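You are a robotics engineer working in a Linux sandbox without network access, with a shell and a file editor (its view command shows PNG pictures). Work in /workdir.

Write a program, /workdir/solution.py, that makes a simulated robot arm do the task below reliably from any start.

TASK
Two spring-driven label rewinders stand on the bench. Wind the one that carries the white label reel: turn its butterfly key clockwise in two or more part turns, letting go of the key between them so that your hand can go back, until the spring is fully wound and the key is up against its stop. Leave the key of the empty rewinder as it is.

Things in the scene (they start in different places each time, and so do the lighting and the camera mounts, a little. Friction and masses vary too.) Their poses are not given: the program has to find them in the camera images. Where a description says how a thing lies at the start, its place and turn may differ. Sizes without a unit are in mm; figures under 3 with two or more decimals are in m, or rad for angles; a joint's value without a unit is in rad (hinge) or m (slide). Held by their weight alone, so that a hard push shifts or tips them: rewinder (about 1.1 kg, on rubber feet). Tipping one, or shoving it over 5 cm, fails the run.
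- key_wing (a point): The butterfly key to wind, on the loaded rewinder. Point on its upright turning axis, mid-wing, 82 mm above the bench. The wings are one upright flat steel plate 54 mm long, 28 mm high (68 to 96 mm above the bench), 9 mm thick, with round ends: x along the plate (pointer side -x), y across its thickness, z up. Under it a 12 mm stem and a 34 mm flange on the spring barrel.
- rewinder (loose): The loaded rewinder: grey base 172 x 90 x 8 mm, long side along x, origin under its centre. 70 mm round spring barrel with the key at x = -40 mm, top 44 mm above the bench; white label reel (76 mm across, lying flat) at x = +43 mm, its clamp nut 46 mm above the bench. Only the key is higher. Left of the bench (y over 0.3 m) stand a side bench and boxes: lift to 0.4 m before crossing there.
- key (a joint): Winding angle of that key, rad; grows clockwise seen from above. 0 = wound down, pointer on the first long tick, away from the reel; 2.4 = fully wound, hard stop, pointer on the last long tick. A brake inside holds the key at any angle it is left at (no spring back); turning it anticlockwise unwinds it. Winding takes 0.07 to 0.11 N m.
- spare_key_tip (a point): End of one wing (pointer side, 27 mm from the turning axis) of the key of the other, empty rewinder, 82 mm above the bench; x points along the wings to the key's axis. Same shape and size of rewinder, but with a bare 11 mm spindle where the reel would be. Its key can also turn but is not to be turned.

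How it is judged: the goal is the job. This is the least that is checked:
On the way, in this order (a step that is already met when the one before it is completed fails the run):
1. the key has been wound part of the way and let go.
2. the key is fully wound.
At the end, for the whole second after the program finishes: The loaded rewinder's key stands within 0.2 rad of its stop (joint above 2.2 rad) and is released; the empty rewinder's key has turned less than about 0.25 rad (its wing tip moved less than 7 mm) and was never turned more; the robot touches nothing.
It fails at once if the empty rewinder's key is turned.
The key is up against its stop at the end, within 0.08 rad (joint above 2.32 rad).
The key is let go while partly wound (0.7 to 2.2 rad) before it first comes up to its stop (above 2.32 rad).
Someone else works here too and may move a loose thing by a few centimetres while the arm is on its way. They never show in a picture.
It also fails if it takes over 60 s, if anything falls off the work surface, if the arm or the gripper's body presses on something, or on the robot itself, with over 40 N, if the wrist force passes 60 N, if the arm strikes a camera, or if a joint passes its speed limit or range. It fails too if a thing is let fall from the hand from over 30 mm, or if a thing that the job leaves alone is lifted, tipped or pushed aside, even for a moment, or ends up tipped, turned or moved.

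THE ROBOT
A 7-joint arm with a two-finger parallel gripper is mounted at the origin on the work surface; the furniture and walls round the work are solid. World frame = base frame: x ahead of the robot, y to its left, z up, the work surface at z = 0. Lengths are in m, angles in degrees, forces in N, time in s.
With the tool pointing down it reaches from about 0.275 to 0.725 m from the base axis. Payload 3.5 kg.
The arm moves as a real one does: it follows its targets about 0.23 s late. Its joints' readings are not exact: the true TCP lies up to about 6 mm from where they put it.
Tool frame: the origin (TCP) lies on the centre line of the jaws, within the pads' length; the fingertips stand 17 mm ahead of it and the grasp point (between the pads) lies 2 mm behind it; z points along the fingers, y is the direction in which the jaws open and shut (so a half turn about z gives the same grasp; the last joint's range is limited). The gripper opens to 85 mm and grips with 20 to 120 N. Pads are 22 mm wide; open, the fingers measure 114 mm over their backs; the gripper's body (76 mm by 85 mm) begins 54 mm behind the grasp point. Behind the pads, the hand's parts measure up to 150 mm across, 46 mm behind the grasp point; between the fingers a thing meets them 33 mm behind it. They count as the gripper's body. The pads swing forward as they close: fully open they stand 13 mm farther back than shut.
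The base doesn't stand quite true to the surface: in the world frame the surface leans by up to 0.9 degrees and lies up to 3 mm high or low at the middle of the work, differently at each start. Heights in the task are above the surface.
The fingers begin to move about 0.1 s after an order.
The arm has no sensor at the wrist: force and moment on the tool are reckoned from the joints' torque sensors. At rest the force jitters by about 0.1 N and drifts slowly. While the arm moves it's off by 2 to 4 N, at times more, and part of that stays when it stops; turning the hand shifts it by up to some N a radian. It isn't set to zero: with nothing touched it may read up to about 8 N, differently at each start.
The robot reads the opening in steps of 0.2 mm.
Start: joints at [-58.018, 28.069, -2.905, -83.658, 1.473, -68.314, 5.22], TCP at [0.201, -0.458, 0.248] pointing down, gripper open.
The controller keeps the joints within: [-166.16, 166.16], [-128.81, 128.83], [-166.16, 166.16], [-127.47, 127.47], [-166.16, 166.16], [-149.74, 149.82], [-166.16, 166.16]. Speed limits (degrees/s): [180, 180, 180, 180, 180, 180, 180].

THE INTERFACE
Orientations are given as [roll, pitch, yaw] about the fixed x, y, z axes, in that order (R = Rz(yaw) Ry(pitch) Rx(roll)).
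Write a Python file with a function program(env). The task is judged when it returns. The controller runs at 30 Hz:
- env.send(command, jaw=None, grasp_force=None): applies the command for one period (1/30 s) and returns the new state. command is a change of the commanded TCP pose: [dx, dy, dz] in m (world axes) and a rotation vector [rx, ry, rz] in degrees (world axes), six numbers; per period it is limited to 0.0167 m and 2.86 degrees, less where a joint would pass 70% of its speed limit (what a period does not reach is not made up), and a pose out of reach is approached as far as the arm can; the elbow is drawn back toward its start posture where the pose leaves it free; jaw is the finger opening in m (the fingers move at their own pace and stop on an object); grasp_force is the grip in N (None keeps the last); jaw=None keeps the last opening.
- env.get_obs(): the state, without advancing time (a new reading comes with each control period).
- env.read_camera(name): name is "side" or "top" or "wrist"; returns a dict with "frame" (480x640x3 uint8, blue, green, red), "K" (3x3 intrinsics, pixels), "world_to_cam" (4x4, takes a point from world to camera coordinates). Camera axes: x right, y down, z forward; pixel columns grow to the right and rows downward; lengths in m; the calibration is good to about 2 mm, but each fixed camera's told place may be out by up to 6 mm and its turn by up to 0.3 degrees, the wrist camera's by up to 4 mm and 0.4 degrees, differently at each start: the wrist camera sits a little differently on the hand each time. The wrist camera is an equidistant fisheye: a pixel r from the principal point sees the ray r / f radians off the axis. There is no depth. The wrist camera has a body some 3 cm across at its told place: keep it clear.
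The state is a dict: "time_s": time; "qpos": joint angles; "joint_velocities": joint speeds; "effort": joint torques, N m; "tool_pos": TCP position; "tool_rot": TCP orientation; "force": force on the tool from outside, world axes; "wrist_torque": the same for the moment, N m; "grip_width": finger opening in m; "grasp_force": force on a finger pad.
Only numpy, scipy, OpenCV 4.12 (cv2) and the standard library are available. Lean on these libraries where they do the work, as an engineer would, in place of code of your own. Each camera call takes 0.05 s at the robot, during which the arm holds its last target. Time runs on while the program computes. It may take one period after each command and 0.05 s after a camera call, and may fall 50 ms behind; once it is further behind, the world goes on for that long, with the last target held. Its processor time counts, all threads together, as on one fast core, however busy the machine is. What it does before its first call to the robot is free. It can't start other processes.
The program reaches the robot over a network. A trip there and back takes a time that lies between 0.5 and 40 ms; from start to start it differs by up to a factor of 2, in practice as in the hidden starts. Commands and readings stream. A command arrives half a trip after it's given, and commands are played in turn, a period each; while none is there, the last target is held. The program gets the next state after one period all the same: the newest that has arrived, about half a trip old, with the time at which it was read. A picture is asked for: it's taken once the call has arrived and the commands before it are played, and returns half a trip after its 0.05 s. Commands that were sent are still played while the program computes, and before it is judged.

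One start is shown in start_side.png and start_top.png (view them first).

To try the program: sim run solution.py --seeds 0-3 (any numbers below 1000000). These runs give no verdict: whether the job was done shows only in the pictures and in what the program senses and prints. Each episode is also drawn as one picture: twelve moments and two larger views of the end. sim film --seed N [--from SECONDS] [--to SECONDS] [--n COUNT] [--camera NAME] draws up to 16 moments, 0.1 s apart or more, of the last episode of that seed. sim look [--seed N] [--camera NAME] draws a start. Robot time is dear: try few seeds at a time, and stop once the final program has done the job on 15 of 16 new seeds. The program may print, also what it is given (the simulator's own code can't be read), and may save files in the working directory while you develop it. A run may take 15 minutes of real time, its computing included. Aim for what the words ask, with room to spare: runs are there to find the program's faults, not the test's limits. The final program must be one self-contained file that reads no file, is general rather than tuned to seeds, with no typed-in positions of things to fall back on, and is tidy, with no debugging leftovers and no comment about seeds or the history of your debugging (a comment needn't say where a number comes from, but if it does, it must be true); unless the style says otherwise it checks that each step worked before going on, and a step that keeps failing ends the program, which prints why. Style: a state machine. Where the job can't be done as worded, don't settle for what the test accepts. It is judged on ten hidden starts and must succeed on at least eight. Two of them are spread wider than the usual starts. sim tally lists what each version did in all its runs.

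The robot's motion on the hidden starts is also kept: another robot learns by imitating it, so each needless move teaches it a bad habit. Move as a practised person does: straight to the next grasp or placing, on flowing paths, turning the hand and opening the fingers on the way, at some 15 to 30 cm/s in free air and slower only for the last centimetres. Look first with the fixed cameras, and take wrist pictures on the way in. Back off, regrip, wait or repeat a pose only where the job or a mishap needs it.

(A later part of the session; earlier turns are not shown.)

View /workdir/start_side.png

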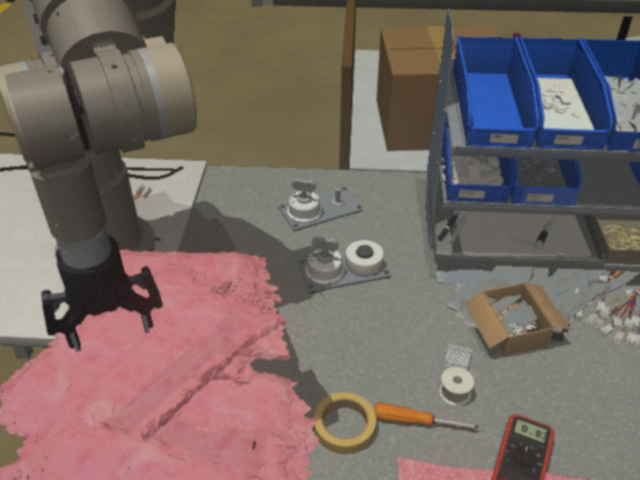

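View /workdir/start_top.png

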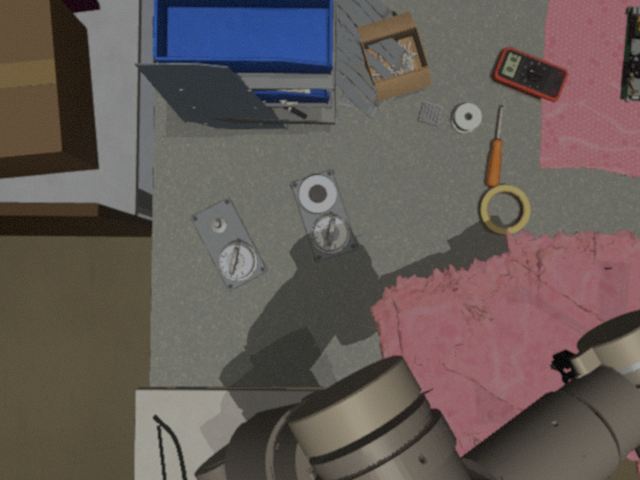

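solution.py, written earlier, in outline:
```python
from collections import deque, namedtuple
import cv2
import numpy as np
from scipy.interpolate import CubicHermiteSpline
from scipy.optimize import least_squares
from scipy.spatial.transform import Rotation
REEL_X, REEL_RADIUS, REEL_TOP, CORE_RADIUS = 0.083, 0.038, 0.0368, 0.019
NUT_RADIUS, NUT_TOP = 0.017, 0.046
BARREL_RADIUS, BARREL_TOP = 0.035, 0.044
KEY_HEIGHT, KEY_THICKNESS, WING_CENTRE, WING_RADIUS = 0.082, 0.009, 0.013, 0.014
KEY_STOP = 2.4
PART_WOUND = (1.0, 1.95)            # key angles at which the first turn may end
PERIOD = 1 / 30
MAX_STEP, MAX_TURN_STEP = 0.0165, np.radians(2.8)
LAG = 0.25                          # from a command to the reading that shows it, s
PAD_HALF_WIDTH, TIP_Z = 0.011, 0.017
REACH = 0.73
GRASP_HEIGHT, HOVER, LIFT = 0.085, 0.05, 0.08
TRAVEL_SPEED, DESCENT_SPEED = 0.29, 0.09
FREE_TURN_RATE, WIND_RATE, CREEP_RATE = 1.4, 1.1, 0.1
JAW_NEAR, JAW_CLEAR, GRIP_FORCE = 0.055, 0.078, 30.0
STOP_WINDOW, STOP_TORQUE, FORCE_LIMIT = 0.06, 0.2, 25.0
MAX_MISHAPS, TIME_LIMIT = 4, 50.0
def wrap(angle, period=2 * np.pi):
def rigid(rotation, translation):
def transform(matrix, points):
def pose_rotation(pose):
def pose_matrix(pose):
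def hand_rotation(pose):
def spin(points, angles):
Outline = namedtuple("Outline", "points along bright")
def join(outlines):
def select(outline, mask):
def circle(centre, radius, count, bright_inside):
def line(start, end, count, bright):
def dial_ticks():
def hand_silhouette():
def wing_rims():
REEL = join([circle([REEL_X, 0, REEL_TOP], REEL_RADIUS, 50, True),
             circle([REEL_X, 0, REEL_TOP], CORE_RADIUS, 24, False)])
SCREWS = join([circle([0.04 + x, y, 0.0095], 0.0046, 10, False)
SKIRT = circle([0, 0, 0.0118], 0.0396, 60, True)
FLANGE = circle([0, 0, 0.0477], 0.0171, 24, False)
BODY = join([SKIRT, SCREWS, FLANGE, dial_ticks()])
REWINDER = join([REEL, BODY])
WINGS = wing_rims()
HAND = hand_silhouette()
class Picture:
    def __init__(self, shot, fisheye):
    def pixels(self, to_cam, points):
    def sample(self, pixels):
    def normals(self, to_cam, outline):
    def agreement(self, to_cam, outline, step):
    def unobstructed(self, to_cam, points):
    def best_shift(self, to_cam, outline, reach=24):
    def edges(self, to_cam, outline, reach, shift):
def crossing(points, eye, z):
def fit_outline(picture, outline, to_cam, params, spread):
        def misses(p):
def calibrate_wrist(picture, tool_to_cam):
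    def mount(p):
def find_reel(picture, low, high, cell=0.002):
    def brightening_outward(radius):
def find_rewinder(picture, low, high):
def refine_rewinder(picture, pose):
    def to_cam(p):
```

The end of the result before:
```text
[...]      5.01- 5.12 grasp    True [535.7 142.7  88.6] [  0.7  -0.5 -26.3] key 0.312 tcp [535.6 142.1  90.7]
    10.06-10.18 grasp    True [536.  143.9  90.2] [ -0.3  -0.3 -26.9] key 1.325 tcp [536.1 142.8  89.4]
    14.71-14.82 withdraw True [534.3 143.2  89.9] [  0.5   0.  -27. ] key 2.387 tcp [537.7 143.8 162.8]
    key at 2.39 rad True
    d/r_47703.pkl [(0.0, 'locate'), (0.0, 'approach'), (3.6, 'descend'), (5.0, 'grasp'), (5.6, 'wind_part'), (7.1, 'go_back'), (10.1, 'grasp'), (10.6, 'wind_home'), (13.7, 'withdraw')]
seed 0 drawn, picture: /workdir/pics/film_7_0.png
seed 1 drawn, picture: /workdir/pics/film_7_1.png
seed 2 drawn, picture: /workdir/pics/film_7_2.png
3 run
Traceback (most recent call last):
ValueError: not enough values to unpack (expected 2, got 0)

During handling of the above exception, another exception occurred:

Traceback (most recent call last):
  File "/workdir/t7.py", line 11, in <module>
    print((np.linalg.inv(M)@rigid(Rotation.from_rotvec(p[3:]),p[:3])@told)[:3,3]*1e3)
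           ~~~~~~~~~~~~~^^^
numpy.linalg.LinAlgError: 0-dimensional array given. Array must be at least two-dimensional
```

```bash
cd /workdir; cat > pl.py <<'E'
import pickle,sys,numpy as np
import matplotlib;matplotlib.use('Agg');import matplotlib.pyplot as plt
fs=sys.argv[1:];fig,ax=plt.subplots(5,len(fs),figsize=(6.5*len(fs),14),squeeze=False)
for j,f in enumerate(fs):
    L=pickle.load(open(f,'rb'));O=[o for o,_,_ in L['obs']];g=lambda k:np.array([o[k] for o in O]);t=g('time_s');ref=np.array([p for _,p,_ in L['obs']])
    ax[0,j].plot(t,g('force'));ax[1,j].plot(t,g('wrist_torque')[:,2],t,g('effort')[:,6]);ax[2,j].plot(t,(g('tool_pos')-ref[:,:3])*1e3);ax[2,j].set_ylim(-3,3)
    ax[3,j].plot(t,g('tool_rot')[:,2],t,np.degrees(ref[:,5]),t,g('grip_width')*1e3,t,g('grasp_force'));ax[4,j].plot(t[1:],np.linalg.norm(np.diff(g('tool_pos'),axis=0),axis=1)/np.maximum(np.diff(t),1e-3))
    for a in ax[:,j]:
        a.grid()
        for e in L['ev']:
            if len(e)==2:a.axvline(e[0],c='k',lw=.5)
plt.tight_layout();plt.savefig('m.png')
E
python3 pl.py d/r_7350.pkl d/r_54818.pkl d/r_47703.pkl
```

View /workdir/m.png

```text
Traceback (most recent call last):
  File "/workdir/pl.py", line 2, in <module>
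    import matplotlib;matplotlib.use('Agg');import matplotlib.pyplot as plt
    ^^^^^^^^^^^^^^^^^
ModuleNotFoundError: No module named 'matplotlib'
```

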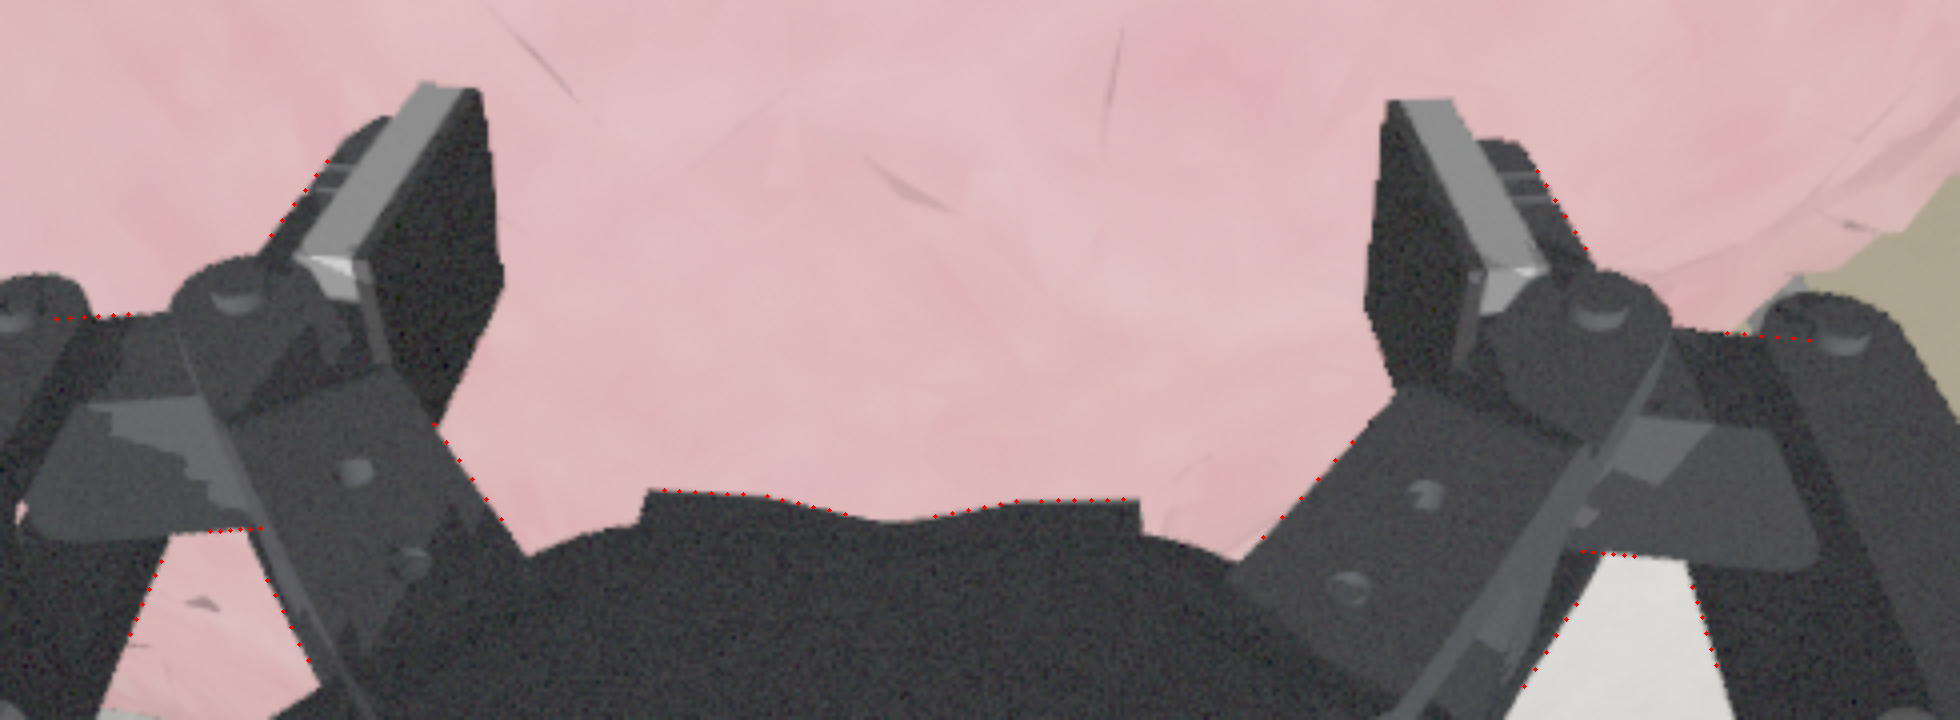

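```bash
cd /workdir; cat > pl.py <<'E'
import pickle,sys,numpy as np,cv2
def panel(t,Y,name,ev,lim=None,W=640,H=270):
    im=np.full((H,W,3),255,'u1');Y=np.array(Y).reshape(len(t),-1);lo,hi=lim or(Y.min(),Y.max())
    X=lambda t:(40+np.array(t)/T*(W-45));F=lambda y:H-10-(np.clip(y,lo,hi)-lo)/(hi-lo)*(H-30)
    for v in np.linspace(lo,hi,7):cv2.line(im,(40,int(F(v))),(W,int(F(v))),(225,)*3);cv2.putText(im,'%.2f'%v,(0,int(F(v))),0,.33,(0,0,0))
    for e in ev:cv2.line(im,(int(X(e[0])),0),(int(X(e[0])),H),(160,)*3);cv2.putText(im,'%.1f'%e[0],(int(X(e[0])),H-2),0,.33,(0,0,0))
    for y,c in zip(Y.T,[(0,0,220),(0,150,0),(220,0,0),(0,0,0)]):cv2.polylines(im,[np.c_[X(t),F(y)].astype('i4')],False,c,1,cv2.LINE_AA)
    cv2.putText(im,name,(50,12),0,.45,(0,0,0));return im
cols=[]
for f in sys.argv[1:]:
    L=pickle.load(open(f,'rb'));O=[o for o,_,_ in L['obs']];g=lambda k:np.array([o[k] for o in O]);t=g('time_s');ref=np.array([p for _,p,_ in L['obs']]);T=t[-1];ev=[e for e in L['ev'] if len(e)==2]
    v=np.linalg.norm(np.gradient(g('tool_pos'),axis=0),axis=1)/np.maximum(np.gradient(t),1e-3)
    cols.append(np.vstack([panel(t,g('force'),'force',ev),panel(t,np.c_[g('wrist_torque')[:,2],g('effort')[:,6]],'tz, e7',ev),panel(t,(g('tool_pos')-ref[:,:3])*1e3,'err',ev,(-3,3)),panel(t,np.c_[g('tool_rot')[:,2],np.degrees(ref[:,5]),g('grip_width')*1e3,g('grasp_force')],'yaw ref jaw gf',ev),panel(t,v,'v',ev)]))
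cv2.imwrite('m.png',np.hstack(cols))
E
python3 pl.py d/r_7350.pkl d/r_54818.pkl d/r_47703.pkl
python3 - <<'E'
import pickle,numpy as np
np.set_printoptions(precision=2,suppress=True,linewidth=200)
for f in('7350','54818','47703'):
    L=pickle.load(open(f'/workdir/d/r_{f}.pkl','rb'));t1=[e[0] for e in L['ev'] if e[1]=='withdraw'][0];rw=[e for e in L['ev'] if e[1]=='look='][-2][3]
    for o,p,_ in [x for x in L['obs'] if t1-2<x[0]['time_s']<t1+.5][::2]:print('%.2f key %.3f ref %.3f tz %.2f e7 %.2f w %.1f gf %.0f'%(o['time_s'],rw[5]+np.pi-np.radians(o['tool_rot'][2]),rw[5]+np.pi-p[5],o['wrist_torque'][2],o['effort'][6],o['grip_width']*1e3,o['grasp_force']),o['force'])
    print()
E
```

View /workdir/m.png

```text
10.68 key 1.995 ref 2.239 tz 0.49 e7 0.78 w 8.6 gf 32 [-2.93 -4.57 -9.24]
10.75 key 2.065 ref 2.281 tz 0.52 e7 0.79 w 8.6 gf 32 [-4.65 -3.86 -9.28]
10.82 key 2.129 ref 2.312 tz 0.51 e7 0.74 w 8.6 gf 32 [-4.63 -3.96 -8.88]
10.88 key 2.186 ref 2.332 tz 0.48 e7 0.70 w 8.6 gf 32 [-5.11 -2.91 -9.18]
10.95 key 2.234 ref 2.340 tz 0.45 e7 0.65 w 8.6 gf 32 [ -4.86  -2.96 -11.32]
11.02 key 2.272 ref 2.347 tz 0.45 e7 0.62 w 8.6 gf 32 [ -4.99  -3.22 -11.73]
11.08 key 2.299 ref 2.353 tz 0.46 e7 0.68 w 8.6 gf 32 [ -6.03  -3.35 -12.15]
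11.15 key 2.319 ref 2.360 tz 0.48 e7 0.70 w 8.6 gf 32 [ -7.15  -3.07 -13.25]
11.22 key 2.333 ref 2.367 tz 0.47 e7 0.70 w 8.6 gf 32 [ -7.9   -1.76 -16.2 ]
11.28 key 2.344 ref 2.373 tz 0.49 e7 0.76 w 8.6 gf 32 [ -8.31  -1.41 -16.47]
11.35 key 2.353 ref 2.380 tz 0.52 e7 0.78 w 8.6 gf 32 [ -9.16  -0.76 -16.74]
11.42 key 2.361 ref 2.387 tz 0.47 e7 0.73 w 8.6 gf 32 [ -8.48  -1.12 -16.73]
11.48 key 2.369 ref 2.393 tz 0.46 e7 0.74 w 8.6 gf 32 [ -8.39  -1.11 -17.21]
11.55 key 2.376 ref 2.400 tz 0.45 e7 0.71 w 8.6 gf 32 [ -8.12  -0.5  -17.07]
11.62 key 2.383 ref 2.407 tz 0.45 e7 0.73 w 8.6 gf 32 [ -8.13  -0.36 -16.82]
11.68 key 2.390 ref 2.413 tz 0.44 e7 0.71 w 8.6 gf 32 [ -7.84  -0.47 -16.7 ]
11.75 key 2.397 ref 2.420 tz 0.42 e7 0.69 w 8.6 gf 32 [ -7.45  -0.78 -16.71]
11.82 key 2.403 ref 2.427 tz 0.41 e7 0.67 w 8.6 gf 32 [ -7.01  -0.42 -16.85]
11.88 key 2.410 ref 2.433 tz 0.39 e7 0.65 w 8.6 gf 32 [ -6.57  -0.63 -16.65]
11.95 key 2.417 ref 2.440 tz 0.36 e7 0.62 w 8.6 gf 32 [ -5.74  -0.31 -16.57]
12.02 key 2.423 ref 2.447 tz 0.39 e7 0.65 w 8.6 gf 32 [ -6.09  -0.92 -16.68]
12.08 key 2.430 ref 2.453 tz 0.39 e7 0.66 w 8.6 gf 32 [ -6.16  -0.41 -16.  ]
12.15 key 2.436 ref 2.460 tz 0.38 e7 0.64 w 8.6 gf 32 [ -6.11  -0.25 -15.6 ]
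12.22 key 2.443 ref 2.460 tz 0.40 e7 0.65 w 8.6 gf 32 [ -6.76   0.06 -15.62]
12.28 key 2.449 ref 2.460 tz 0.43 e7 0.66 w 8.6 gf 32 [ -7.44   0.34 -15.07]
12.35 key 2.454 ref 2.460 tz 0.43 e7 0.67 w 8.6 gf 32 [ -7.82   0.88 -14.34]
12.42 key 2.457 ref 2.460 tz 0.44 e7 0.69 w 8.6 gf 32 [ -8.36   0.72 -14.35]
12.48 key 2.459 ref 2.460 tz 0.41 e7 0.66 w 8.6 gf 32 [ -7.95   0.83 -13.92]
12.55 key 2.460 ref 2.460 tz 0.41 e7 0.65 w 8.6 gf 32 [ -7.58   0.8  -14.21]
12.62 key 2.461 ref 2.460 tz 0.42 e7 0.66 w 8.6 gf 32 [ -7.49   0.85 -14.38]
12.68 key 2.461 ref 2.460 tz 0.42 e7 0.67 w 8.6 gf 32 [ -7.56   0.91 -14.46]
12.75 key 2.461 ref 2.460 tz 0.41 e7 0.67 w 8.6 gf 32 [ -7.65   0.99 -14.31]
12.82 key 2.462 ref 2.460 tz 0.30 e7 0.53 w 13.3 gf 0 [-7.33  0.05 -7.44]
12.88 key 2.463 ref 2.460 tz 0.32 e7 0.46 w 23.2 gf 0 [-6.69 -0.91 -5.96]
12.95 key 2.463 ref 2.460 tz 0.31 e7 0.36 w 33.2 gf 0 [-6.79 -1.09 -6.69]
13.02 key 2.462 ref 2.460 tz 0.30 e7 0.25 w 43.2 gf 0 [-6.15 -1.17 -6.21]
13.08 key 2.462 ref 2.460 tz 0.30 e7 0.21 w 53.0 gf 0 [-6.39 -1.   -5.91]

10.30 key 2.028 ref 2.233 tz 0.49 e7 0.82 w 8.8 gf 32 [-9.44  5.77  3.73]
10.37 key 2.078 ref 2.277 tz 0.46 e7 0.79 w 8.8 gf 32 [-8.91  5.74  3.93]
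10.43 key 2.129 ref 2.312 tz 0.52 e7 0.81 w 8.8 gf 32 [-8.82  6.56  3.74]
10.50 key 2.179 ref 2.335 tz 0.44 e7 0.71 w 8.8 gf 32 [-7.47  7.87  3.33]
10.57 key 2.225 ref 2.340 tz 0.54 e7 0.77 w 8.8 gf 32 [-8.2   7.52  1.38]
10.63 key 2.263 ref 2.347 tz 0.50 e7 0.69 w 8.8 gf 31 [-7.35  7.15  0.25]
10.70 key 2.293 ref 2.353 tz 0.51 e7 0.72 w 8.8 gf 31 [-7.19  7.12 -0.78]
10.77 key 2.314 ref 2.360 tz 0.48 e7 0.69 w 8.8 gf 31 [-6.52  6.62 -2.35]
10.83 key 2.329 ref 2.367 tz 0.43 e7 0.66 w 8.8 gf 31 [-5.2   7.37 -4.74]
10.90 key 2.340 ref 2.373 tz 0.42 e7 0.67 w 8.8 gf 31 [-2.85  6.5  -8.67]
10.97 key 2.350 ref 2.380 tz 0.47 e7 0.73 w 8.8 gf 31 [-2.64  7.1  -9.8 ]
11.03 key 2.358 ref 2.387 tz 0.46 e7 0.72 w 8.8 gf 31 [ -2.17   7.53 -10.31]
11.10 key 2.366 ref 2.393 tz 0.47 e7 0.74 w 8.8 gf 31 [ -2.53   7.53 -10.79]
11.17 key 2.374 ref 2.400 tz 0.46 e7 0.71 w 8.8 gf 31 [ -2.32   6.87 -10.5 ]
11.23 key 2.381 ref 2.407 tz 0.47 e7 0.73 w 8.8 gf 31 [ -2.86   6.39 -10.68]
11.30 key 2.388 ref 2.413 tz 0.45 e7 0.71 w 8.8 gf 31 [ -2.64   6.12 -11.07]
11.37 key 2.394 ref 2.420 tz 0.43 e7 0.68 w 8.8 gf 31 [ -2.23   6.4  -10.63]
11.43 key 2.401 ref 2.427 tz 0.44 e7 0.70 w 8.8 gf 31 [ -2.56   6.12 -10.52]
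11.50 key 2.408 ref 2.433 tz 0.40 e7 0.66 w 8.8 gf 31 [-2.23  5.8  -9.91]
11.57 key 2.415 ref 2.440 tz 0.40 e7 0.67 w 8.8 gf 31 [-2.28  5.8  -9.97]
11.63 key 2.421 ref 2.447 tz 0.42 e7 0.68 w 8.8 gf 31 [-2.83  5.6  -9.68]
11.70 key 2.428 ref 2.453 tz 0.46 e7 0.70 w 8.8 gf 31 [-3.32  5.1  -9.53]
11.77 key 2.435 ref 2.460 tz 0.45 e7 0.70 w 8.8 gf 31 [-3.37  5.41 -9.72]
11.83 key 2.442 ref 2.460 tz 0.46 e7 0.71 w 8.8 gf 31 [-3.95  4.52 -8.97]
11.90 key 2.448 ref 2.460 tz 0.45 e7 0.69 w 8.8 gf 31 [-3.78  4.54 -9.08]
11.97 key 2.453 ref 2.460 tz 0.43 e7 0.67 w 8.8 gf 31 [-3.5   4.53 -8.86]
12.03 key 2.456 ref 2.460 tz 0.44 e7 0.68 w 8.8 gf 31 [-3.52  4.31 -8.76]
12.10 key 2.458 ref 2.460 tz 0.43 e7 0.68 w 8.8 gf 32 [-3.67  4.32 -8.53]
12.17 key 2.459 ref 2.460 tz 0.44 e7 0.59 w 8.8 gf 32 [-3.59  4.37 -8.63]
12.23 key 2.461 ref 2.460 tz 0.47 e7 0.31 w 8.8 gf 32 [-3.83  4.67 -8.44]
12.30 key 2.461 ref 2.460 tz 0.45 e7 0.24 w 8.8 gf 32 [-3.75  4.7  -8.32]
12.37 key 2.461 ref 2.460 tz 0.46 e7 0.22 w 8.8 gf 32 [-3.77  4.73 -8.47]
12.43 key 2.462 ref 2.460 tz 0.36 e7 0.10 w 11.1 gf 3 [-3.63  4.19 -6.49]
12.50 key 2.462 ref 2.460 tz 0.40 e7 0.18 w 20.8 gf 0 [-2.39  5.15 -0.76]
12.57 key 2.462 ref 2.460 tz 0.43 e7 0.19 w 30.7 gf 0 [-2.59  5.53 -0.76]
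12.63 key 2.462 ref 2.460 tz 0.43 e7 0.19 w 40.7 gf 0 [-2.95  5.95 -0.32]
12.70 key 2.461 ref 2.460 tz 0.45 e7 0.21 w 50.6 gf 0 [-2.94  6.11 -0.51]

11.71 key 1.996 ref 2.245 tz 0.05 e7 0.35 w 8.3 gf 35 [ 4.63  1.21 -1.39]
11.78 key 2.066 ref 2.286 tz 0.18 e7 0.43 w 8.3 gf 35 [ 5.7   2.23 -0.59]
11.84 key 2.130 ref 2.316 tz 0.16 e7 0.39 w 8.3 gf 35 [ 5.46  2.45 -0.99]
11.91 key 2.187 ref 2.334 tz 0.10 e7 0.30 w 8.3 gf 36 [ 4.87  1.59 -0.07]
11.97 key 2.234 ref 2.340 tz 0.13 e7 0.31 w 8.3 gf 36 [5.2  1.64 0.25]
12.04 key 2.272 ref 2.347 tz 0.17 e7 0.33 w 8.3 gf 36 [ 6.    0.73 -0.94]
12.11 key 2.299 ref 2.353 tz 0.12 e7 0.29 w 8.3 gf 36 [ 5.19  0.86 -1.68]
12.18 key 2.318 ref 2.360 tz 0.13 e7 0.33 w 8.3 gf 36 [ 5.24  1.06 -1.77]
12.24 key 2.332 ref 2.367 tz 0.12 e7 0.34 w 8.3 gf 36 [ 5.15  0.72 -1.86]
12.31 key 2.343 ref 2.373 tz 0.14 e7 0.39 w 8.3 gf 36 [ 5.54  0.17 -1.99]
12.38 key 2.352 ref 2.380 tz 0.14 e7 0.39 w 8.3 gf 36 [ 5.42  0.17 -1.31]
12.44 key 2.360 ref 2.387 tz 0.15 e7 0.39 w 8.3 gf 36 [ 5.46 -0.34 -1.53]
12.51 key 2.367 ref 2.393 tz 0.15 e7 0.40 w 8.3 gf 36 [ 5.44 -0.61 -1.65]
12.57 key 2.374 ref 2.400 tz 0.12 e7 0.37 w 8.3 gf 36 [ 5.04 -0.74 -1.6 ]
12.64 key 2.381 ref 2.407 tz 0.08 e7 0.33 w 8.3 gf 36 [ 4.56 -1.44 -1.31]
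12.71 key 2.388 ref 2.413 tz 0.09 e7 0.33 w 8.3 gf 36 [ 4.56 -1.73 -0.89]
12.78 key 2.395 ref 2.420 tz 0.11 e7 0.35 w 8.3 gf 36 [ 4.54 -1.45 -1.02]
12.84 key 2.401 ref 2.427 tz 0.05 e7 0.29 w 8.3 gf 36 [ 3.84 -2.1  -0.56]
12.91 key 2.408 ref 2.433 tz 0.10 e7 0.34 w 8.3 gf 37 [ 3.96 -2.5  -0.76]
12.97 key 2.414 ref 2.440 tz 0.13 e7 0.38 w 8.3 gf 37 [ 3.75 -2.38 -0.67]
13.04 key 2.421 ref 2.447 tz 0.18 e7 0.44 w 8.3 gf 38 [ 3.55 -2.   -0.34]
13.11 key 2.427 ref 2.453 tz 0.21 e7 0.46 w 8.3 gf 38 [ 3.4  -2.8   0.42]
13.18 key 2.434 ref 2.460 tz 0.21 e7 0.45 w 8.3 gf 39 [ 2.72 -2.9   0.74]
13.24 key 2.440 ref 2.460 tz 0.22 e7 0.47 w 8.3 gf 39 [ 2.21 -2.97  0.79]
13.31 key 2.446 ref 2.460 tz 0.25 e7 0.48 w 8.3 gf 40 [ 2.02 -2.67  1.37]
13.38 key 2.451 ref 2.460 tz 0.27 e7 0.51 w 8.3 gf 40 [ 1.95 -3.13  1.67]
13.44 key 2.454 ref 2.460 tz 0.25 e7 0.50 w 8.3 gf 41 [ 1.48 -3.48  1.9 ]
13.51 key 2.456 ref 2.460 tz 0.25 e7 0.50 w 8.5 gf 41 [ 1.07 -3.41  2.13]
13.57 key 2.457 ref 2.460 tz 0.26 e7 0.52 w 8.5 gf 41 [ 0.9  -3.48  2.19]
13.64 key 2.458 ref 2.460 tz 0.30 e7 0.54 w 8.5 gf 41 [ 1.09 -3.35  2.11]
13.71 key 2.458 ref 2.460 tz 0.31 e7 0.54 w 8.5 gf 41 [ 0.95 -3.43  2.  ]
13.78 key 2.459 ref 2.460 tz 0.31 e7 0.55 w 8.5 gf 41 [ 1.1  -3.38  1.86]
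13.84 key 2.462 ref 2.460 tz -0.02 e7 0.15 w 12.0 gf 0 [ 2.05 -1.53 -4.49]
13.91 key 2.462 ref 2.460 tz -0.00 e7 0.21 w 21.7 gf 0 [-0.67  0.32 -5.61]
13.97 key 2.462 ref 2.460 tz -0.03 e7 0.28 w 31.7 gf 0 [-0.45  0.44 -5.42]
14.04 key 2.463 ref 2.460 tz -0.05 e7 0.21 w 41.7 gf 0 [-0.61  0.32 -5.77]
14.11 key 2.461 ref 2.460 tz -0.05 e7 0.26 w 51.6 gf 0 [-0.34  0.69 -5.68]
```

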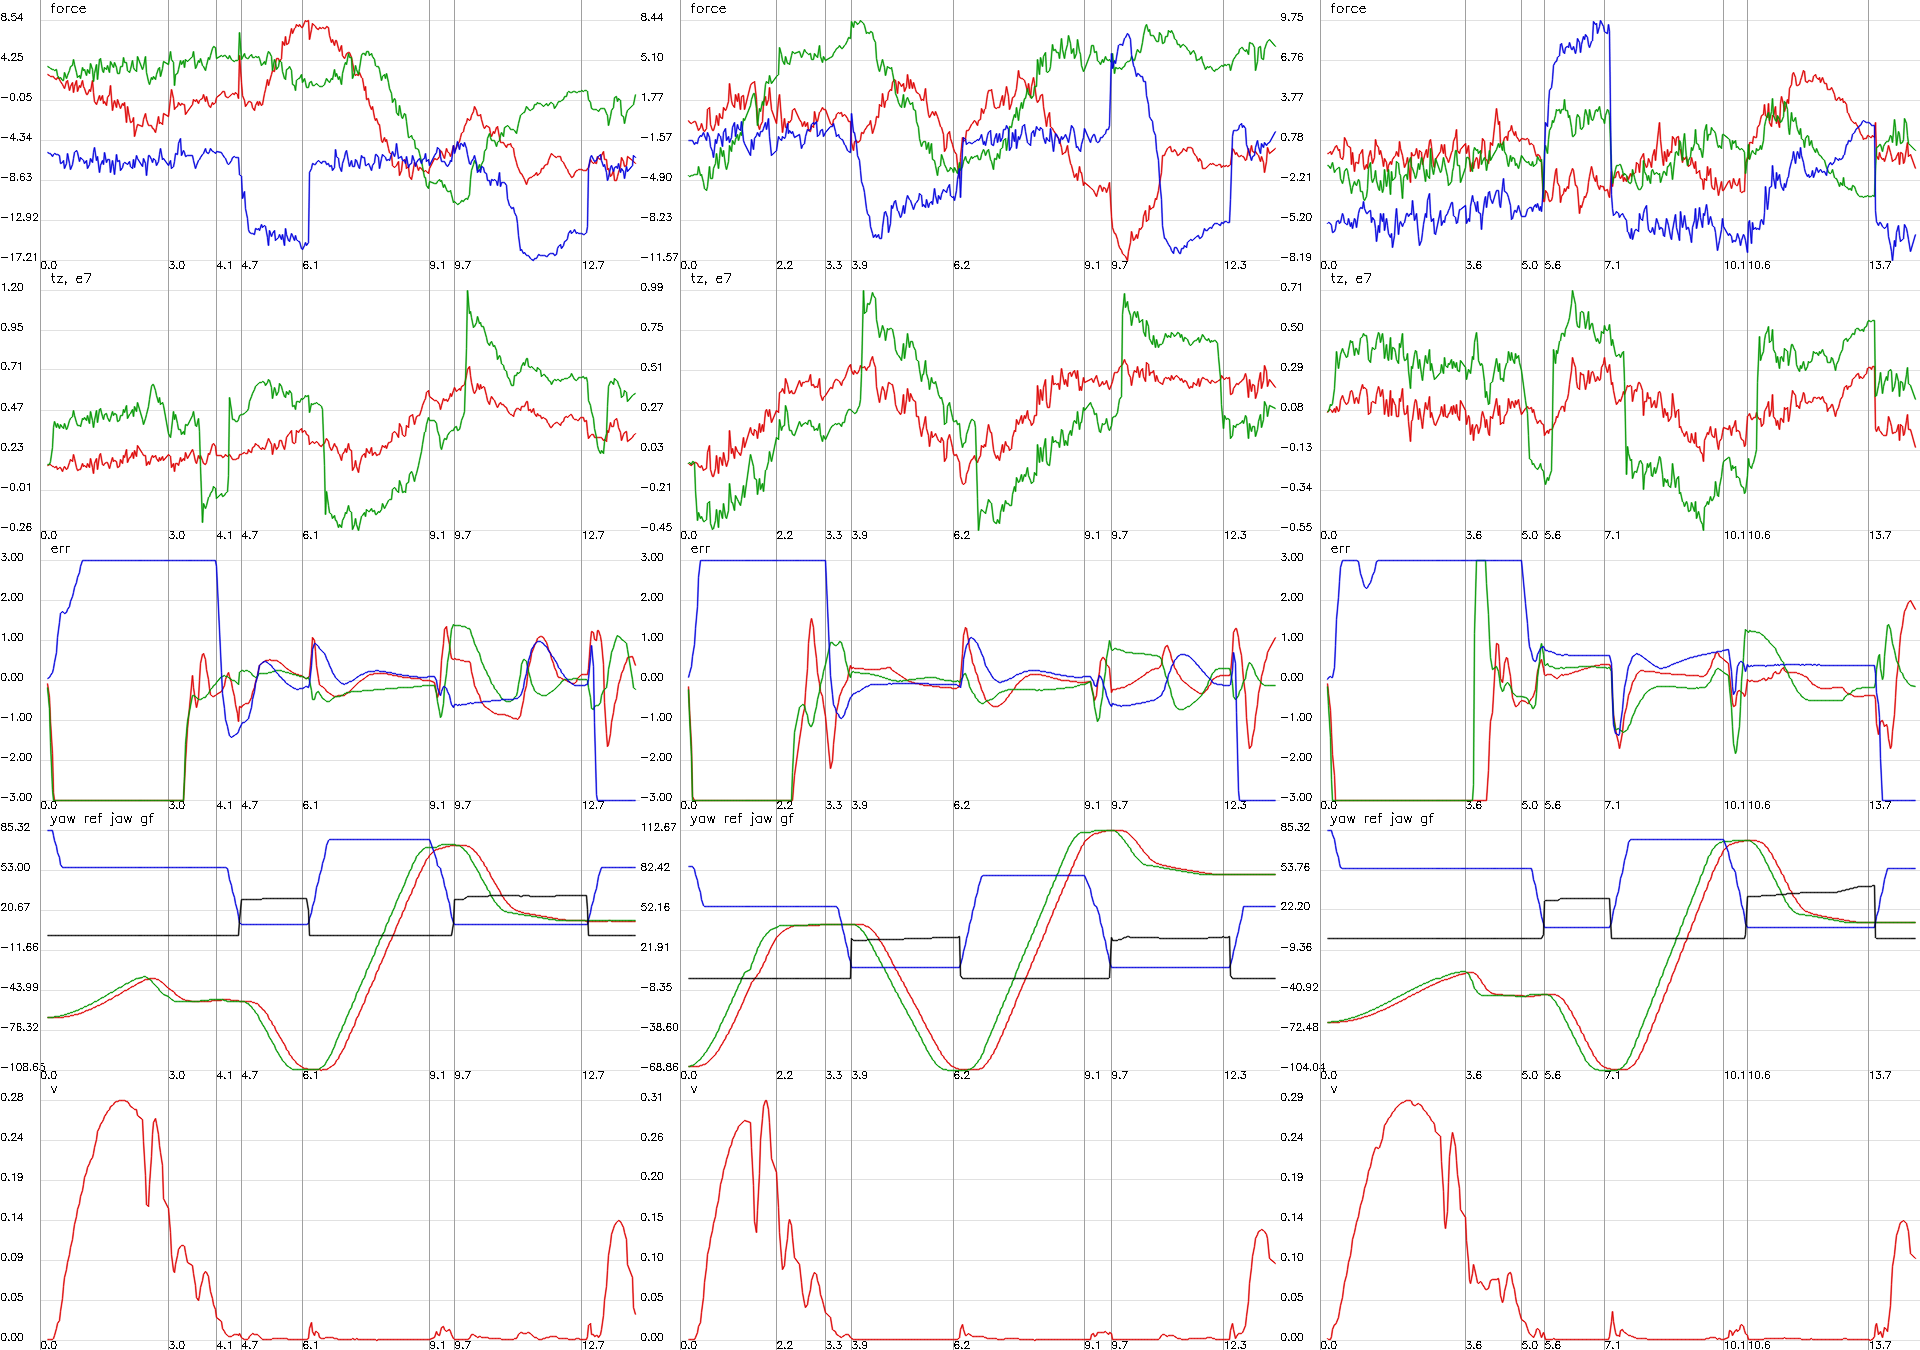

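```bash
cd /workdir; cat > t8.py <<'E'
import pickle,numpy as np,cv2,solution as S
from solution import *
np.set_printoptions(precision=3,suppress=True,linewidth=200)
ims=[]
for f in('7350','54818','47703'):
    L=pickle.load(open(f'd/r_{f}.pkl','rb'));E=[e for e in L['ev'] if e[1].endswith('=')]
    top=Picture(L['cams'][1][1],0);q=refine_rewinder(top,E[0][3]);print('top key',measure_key(top,E[0][3]),q,None if q is None else measure_key(top,q),'wrist',E[4][4])
    for i in(1,4,5):
        e=E[i];pic=Picture(L['cams'][e[7]][1],1);pic.world_to_cam=e[6]@pic.world_to_cam;T=pic.world_to_cam@pose_matrix(e[3])
        ed,n,ok=pic.edges(T,REWINDER,3,0);u=pic.pixels(T,REWINDER.points);im=cv2.resize(L['cams'][e[7]][1]['frame'],None,fx=2,fy=2)
        for a,b,k in zip(u,ed,ok):
            cv2.circle(im,(a*2+.5).astype(int),1,(0,255,0) if k else (255,0,0),-1)
            if k:cv2.line(im,(a*2+.5).astype(int),((a+(b-a)*8)*2+.5).astype(int),(0,0,255))
        ims.append(cv2.getRectSubPix(im,(660,620),tuple(map(float,u.mean(0)*2))))
    t=np.array([o['time_s'] for o,_,_ in L['obs']]);y=np.radians([o['tool_rot'][2] for o,_,_ in L['obs']]);r=np.array([p[5] for _,p,_ in L['obs']]);m=t>5.5
    best=[]
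    for d in range(6):
        for tau in np.arange(.05,.25,.01):
            x=r[0];X=[]
            for k in range(len(r)):x+=(r[max(k-d,0)]-x)*PERIOD/tau;X.append(x)
            best.append((np.abs(X-y)[m].mean(),d,tau))
    print(min(best))
cv2.imwrite('m.png',np.vstack([np.hstack(ims[i:i+3]) for i in(0,3,6)]))
E
python3 t8.py
```

View /workdir/m.png

```text
top key 0.4624999999999999 [ 0.522  0.017  0.009  0.011  0.009 -0.462] 0.4374999999999999 wrist 0.4624999999999999
(np.float64(0.00217751013510132), 4, np.float64(0.15000000000000002))
top key -2.7755575615628914e-17 [ 0.466 -0.152  0.001  0.005  0.014  0.736] 0.024999999999999967 wrist -2.7755575615628914e-17
(np.float64(0.0035817115935637706), 5, np.float64(0.13))
top key 0.3374999999999999 [ 0.521  0.156 -0.002  0.008  0.007 -0.451] 0.34999999999999987 wrist 0.3124999999999999
(np.float64(0.0024055335619510136), 4, np.float64(0.16000000000000003))
```

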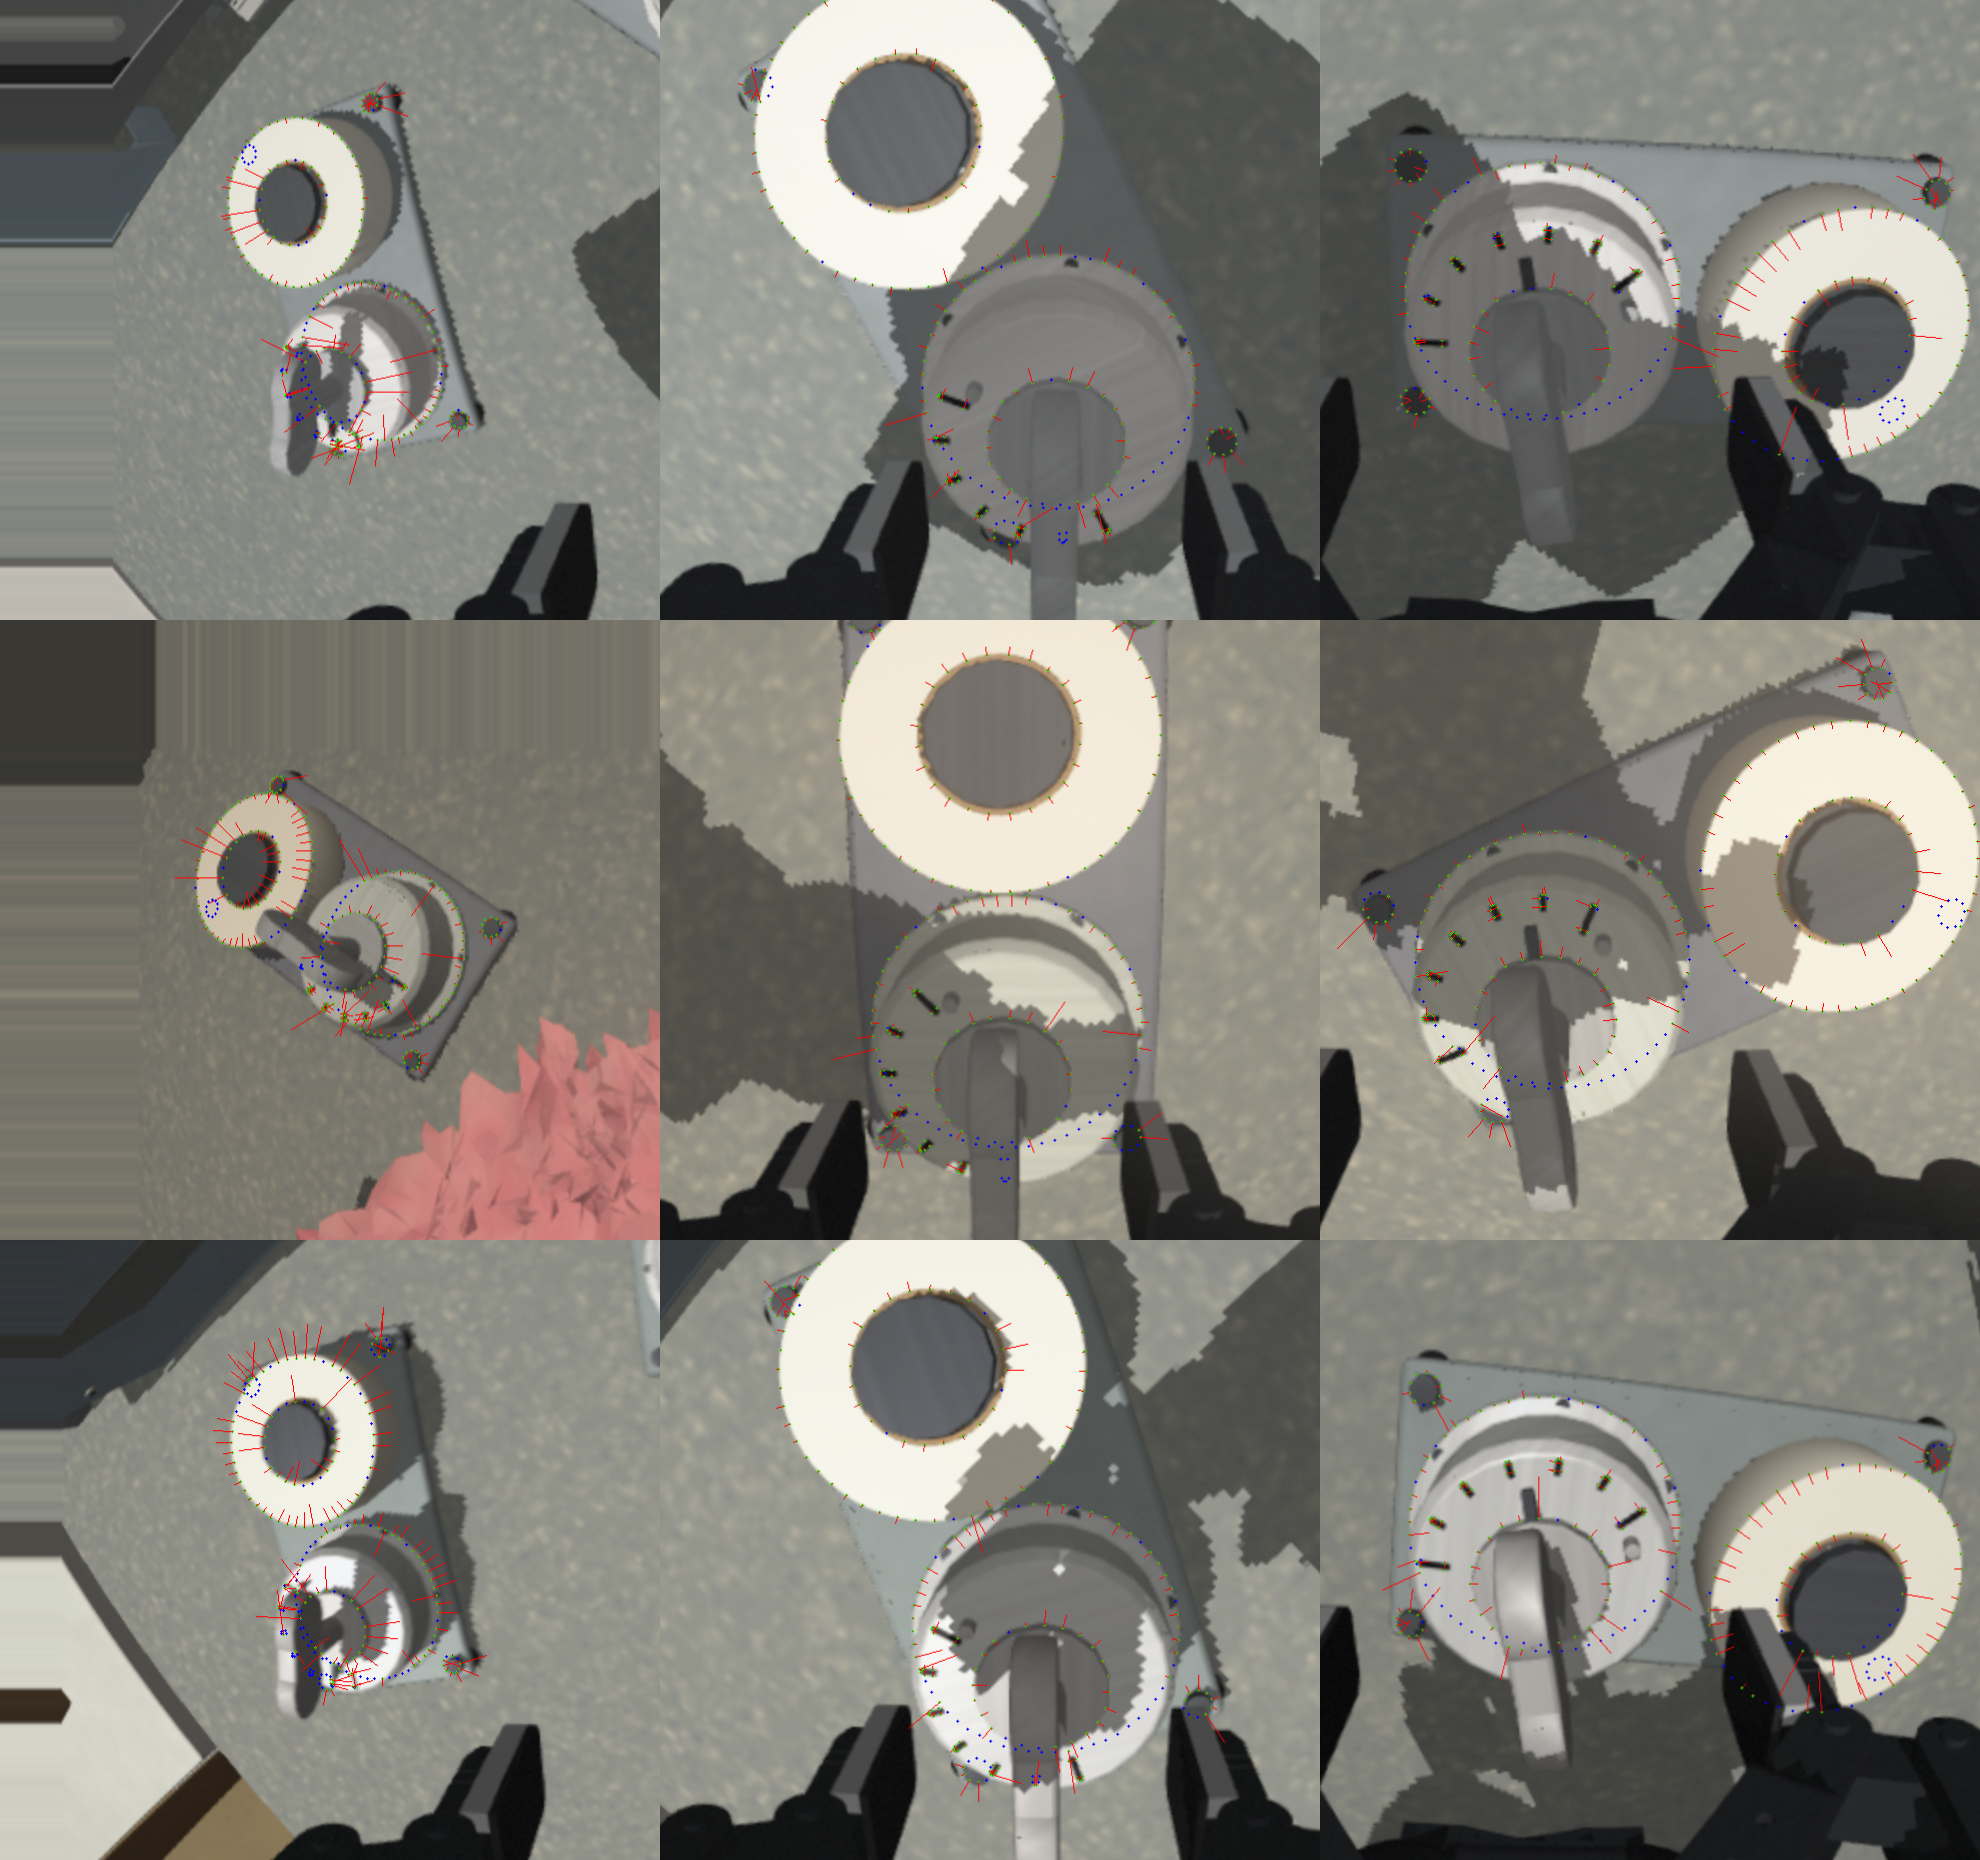

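```bash
cd /workdir; cat > t9.py <<'E'
import pickle,numpy as np,cv2,solution as S
from solution import *
np.set_printoptions(precision=4,suppress=True,linewidth=200)
W=[]
m,V=pickle.load(open('d/cal.pkl','rb'))
for i,(c,o,p) in enumerate(V):
    if i%9>6 or i%9==5:continue
    q=V[i//9*9+2][2];pic=Picture(c,1);W.append((pic,refine_rewinder(pic,np.r_[q[:3],0,0,q[3]])))
for f in('7350','54818','47703'):
    L=pickle.load(open(f'd/r_{f}.pkl','rb'))
    for e in [e for e in L['ev'] if e[1]=='look='][2:]:
        pic=Picture(L['cams'][e[7]][1],1);pic.world_to_cam=e[6]@pic.world_to_cam;W.append((pic,e[3]))
D=[]
for pic,p in W:
    T=pic.world_to_cam@pose_matrix(p);e,n,ok=pic.edges(T,REWINDER,2,0);eye=np.linalg.inv(T)[:3,3];pts=REWINDER.points
    for x, radius, top in ((0, BARREL_RADIUS, BARREL_TOP), (REEL_X, REEL_RADIUS, REEL_TOP),(REEL_X, NUT_RADIUS, NUT_TOP)):
        over = crossing(pts, eye, top);ok&= (pts[:, 2] > top - 0.001) | (np.hypot(over[:, 0] - x, over[:, 1]) > radius + 0.001)
    v=eye-pts;v/=np.linalg.norm(v,axis=1)[:,None];D.append((pic,e,n,ok,(v*-REWINDER.bright).sum(1)))
idx=np.arange(len(REWINDER.points));rim=idx<50;core=(idx>=50)&(idx<74);sk=(idx>=74)&(idx<134);sc=(idx>=134)&(idx<174);fl=(idx>=174)&(idx<198)
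names='f k1 cx cy near rimz corez skz scz flz rimr skr'.split()
def f(x,use):
    g=np.zeros(12);g[use]=x[:len(use)];r=[]
    for (pic,e,n,ok,face),p in zip(D,x[len(use):].reshape(-1,6)):
        pts=REWINDER.points+REWINDER.bright*(rim*((face>.03)*g[4]+g[10])+sk*g[11])[:,None]*1e-3;pts[:,2]+=(rim*g[5]+core*g[6]+sk*g[7]+sc*g[8]+fl*g[9])*1e-3
        u=pic.pixels(pic.world_to_cam@pose_matrix(p),pts)-pic.K[:2,2];u=u*(1+g[0]+g[1]*(u**2).sum(1)[:,None]/371**2)+pic.K[:2,2]+g[2:4]
        r+=[((u-e)*n).sum(1)[ok],p[3:5]/.02]
    return np.concatenate(r)
for use in([],[0,1,2,3],[4],[4,5,6,7,8,9,10,11],list(range(12))):
    r=least_squares(f,np.r_[np.zeros(len(use)),np.concatenate([p for _,p in W])],args=(use,),loss='cauchy',f_scale=.3,x_scale='jac',max_nfev=25)
    print(round(r.cost,1),{names[u]:round(float(v),4) for u,v in zip(use,r.x)},r.x[len(use):].reshape(-1,6)[[2,4,5,8,10,11],2]*1e3)
E
python3 t9.py
```

```text
100.2 {} [5.9867 7.4831 6.8821 2.2282 2.6712 2.6998]
99.1 {'f': 0.0052, 'k1': 0.0023, 'cx': -1.5124, 'cy': 2.8215} [4.2174 5.5964 4.9217 0.4823 0.763  0.6687]
97.2 {'near': 0.3547} [5.9867 7.4956 6.9061 2.2282 2.7053 2.7232]
83.3 {'near': 0.0207, 'rimz': 1.7445, 'corez': 2.1281, 'skz': 0.297, 'scz': 0.2797, 'flz': 0.0301, 'rimr': 0.328, 'skr': 0.0366} [5.911  6.6216 6.2578 2.1336 2.1024 2.0435]
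82.5 {'f': 0.0058, 'k1': -0.0058, 'cx': -1.7016, 'cy': 1.7093, 'near': 0.0474, 'rimz': 1.6934, 'corez': 2.1036, 'skz': 0.2815, 'scz': 0.1276, 'flz': 0.0328, 'rimr': 0.313, 'skr': 0.0871} [4.5589 5.1729 4.7775 0.7809 0.6598 0.4714]
```

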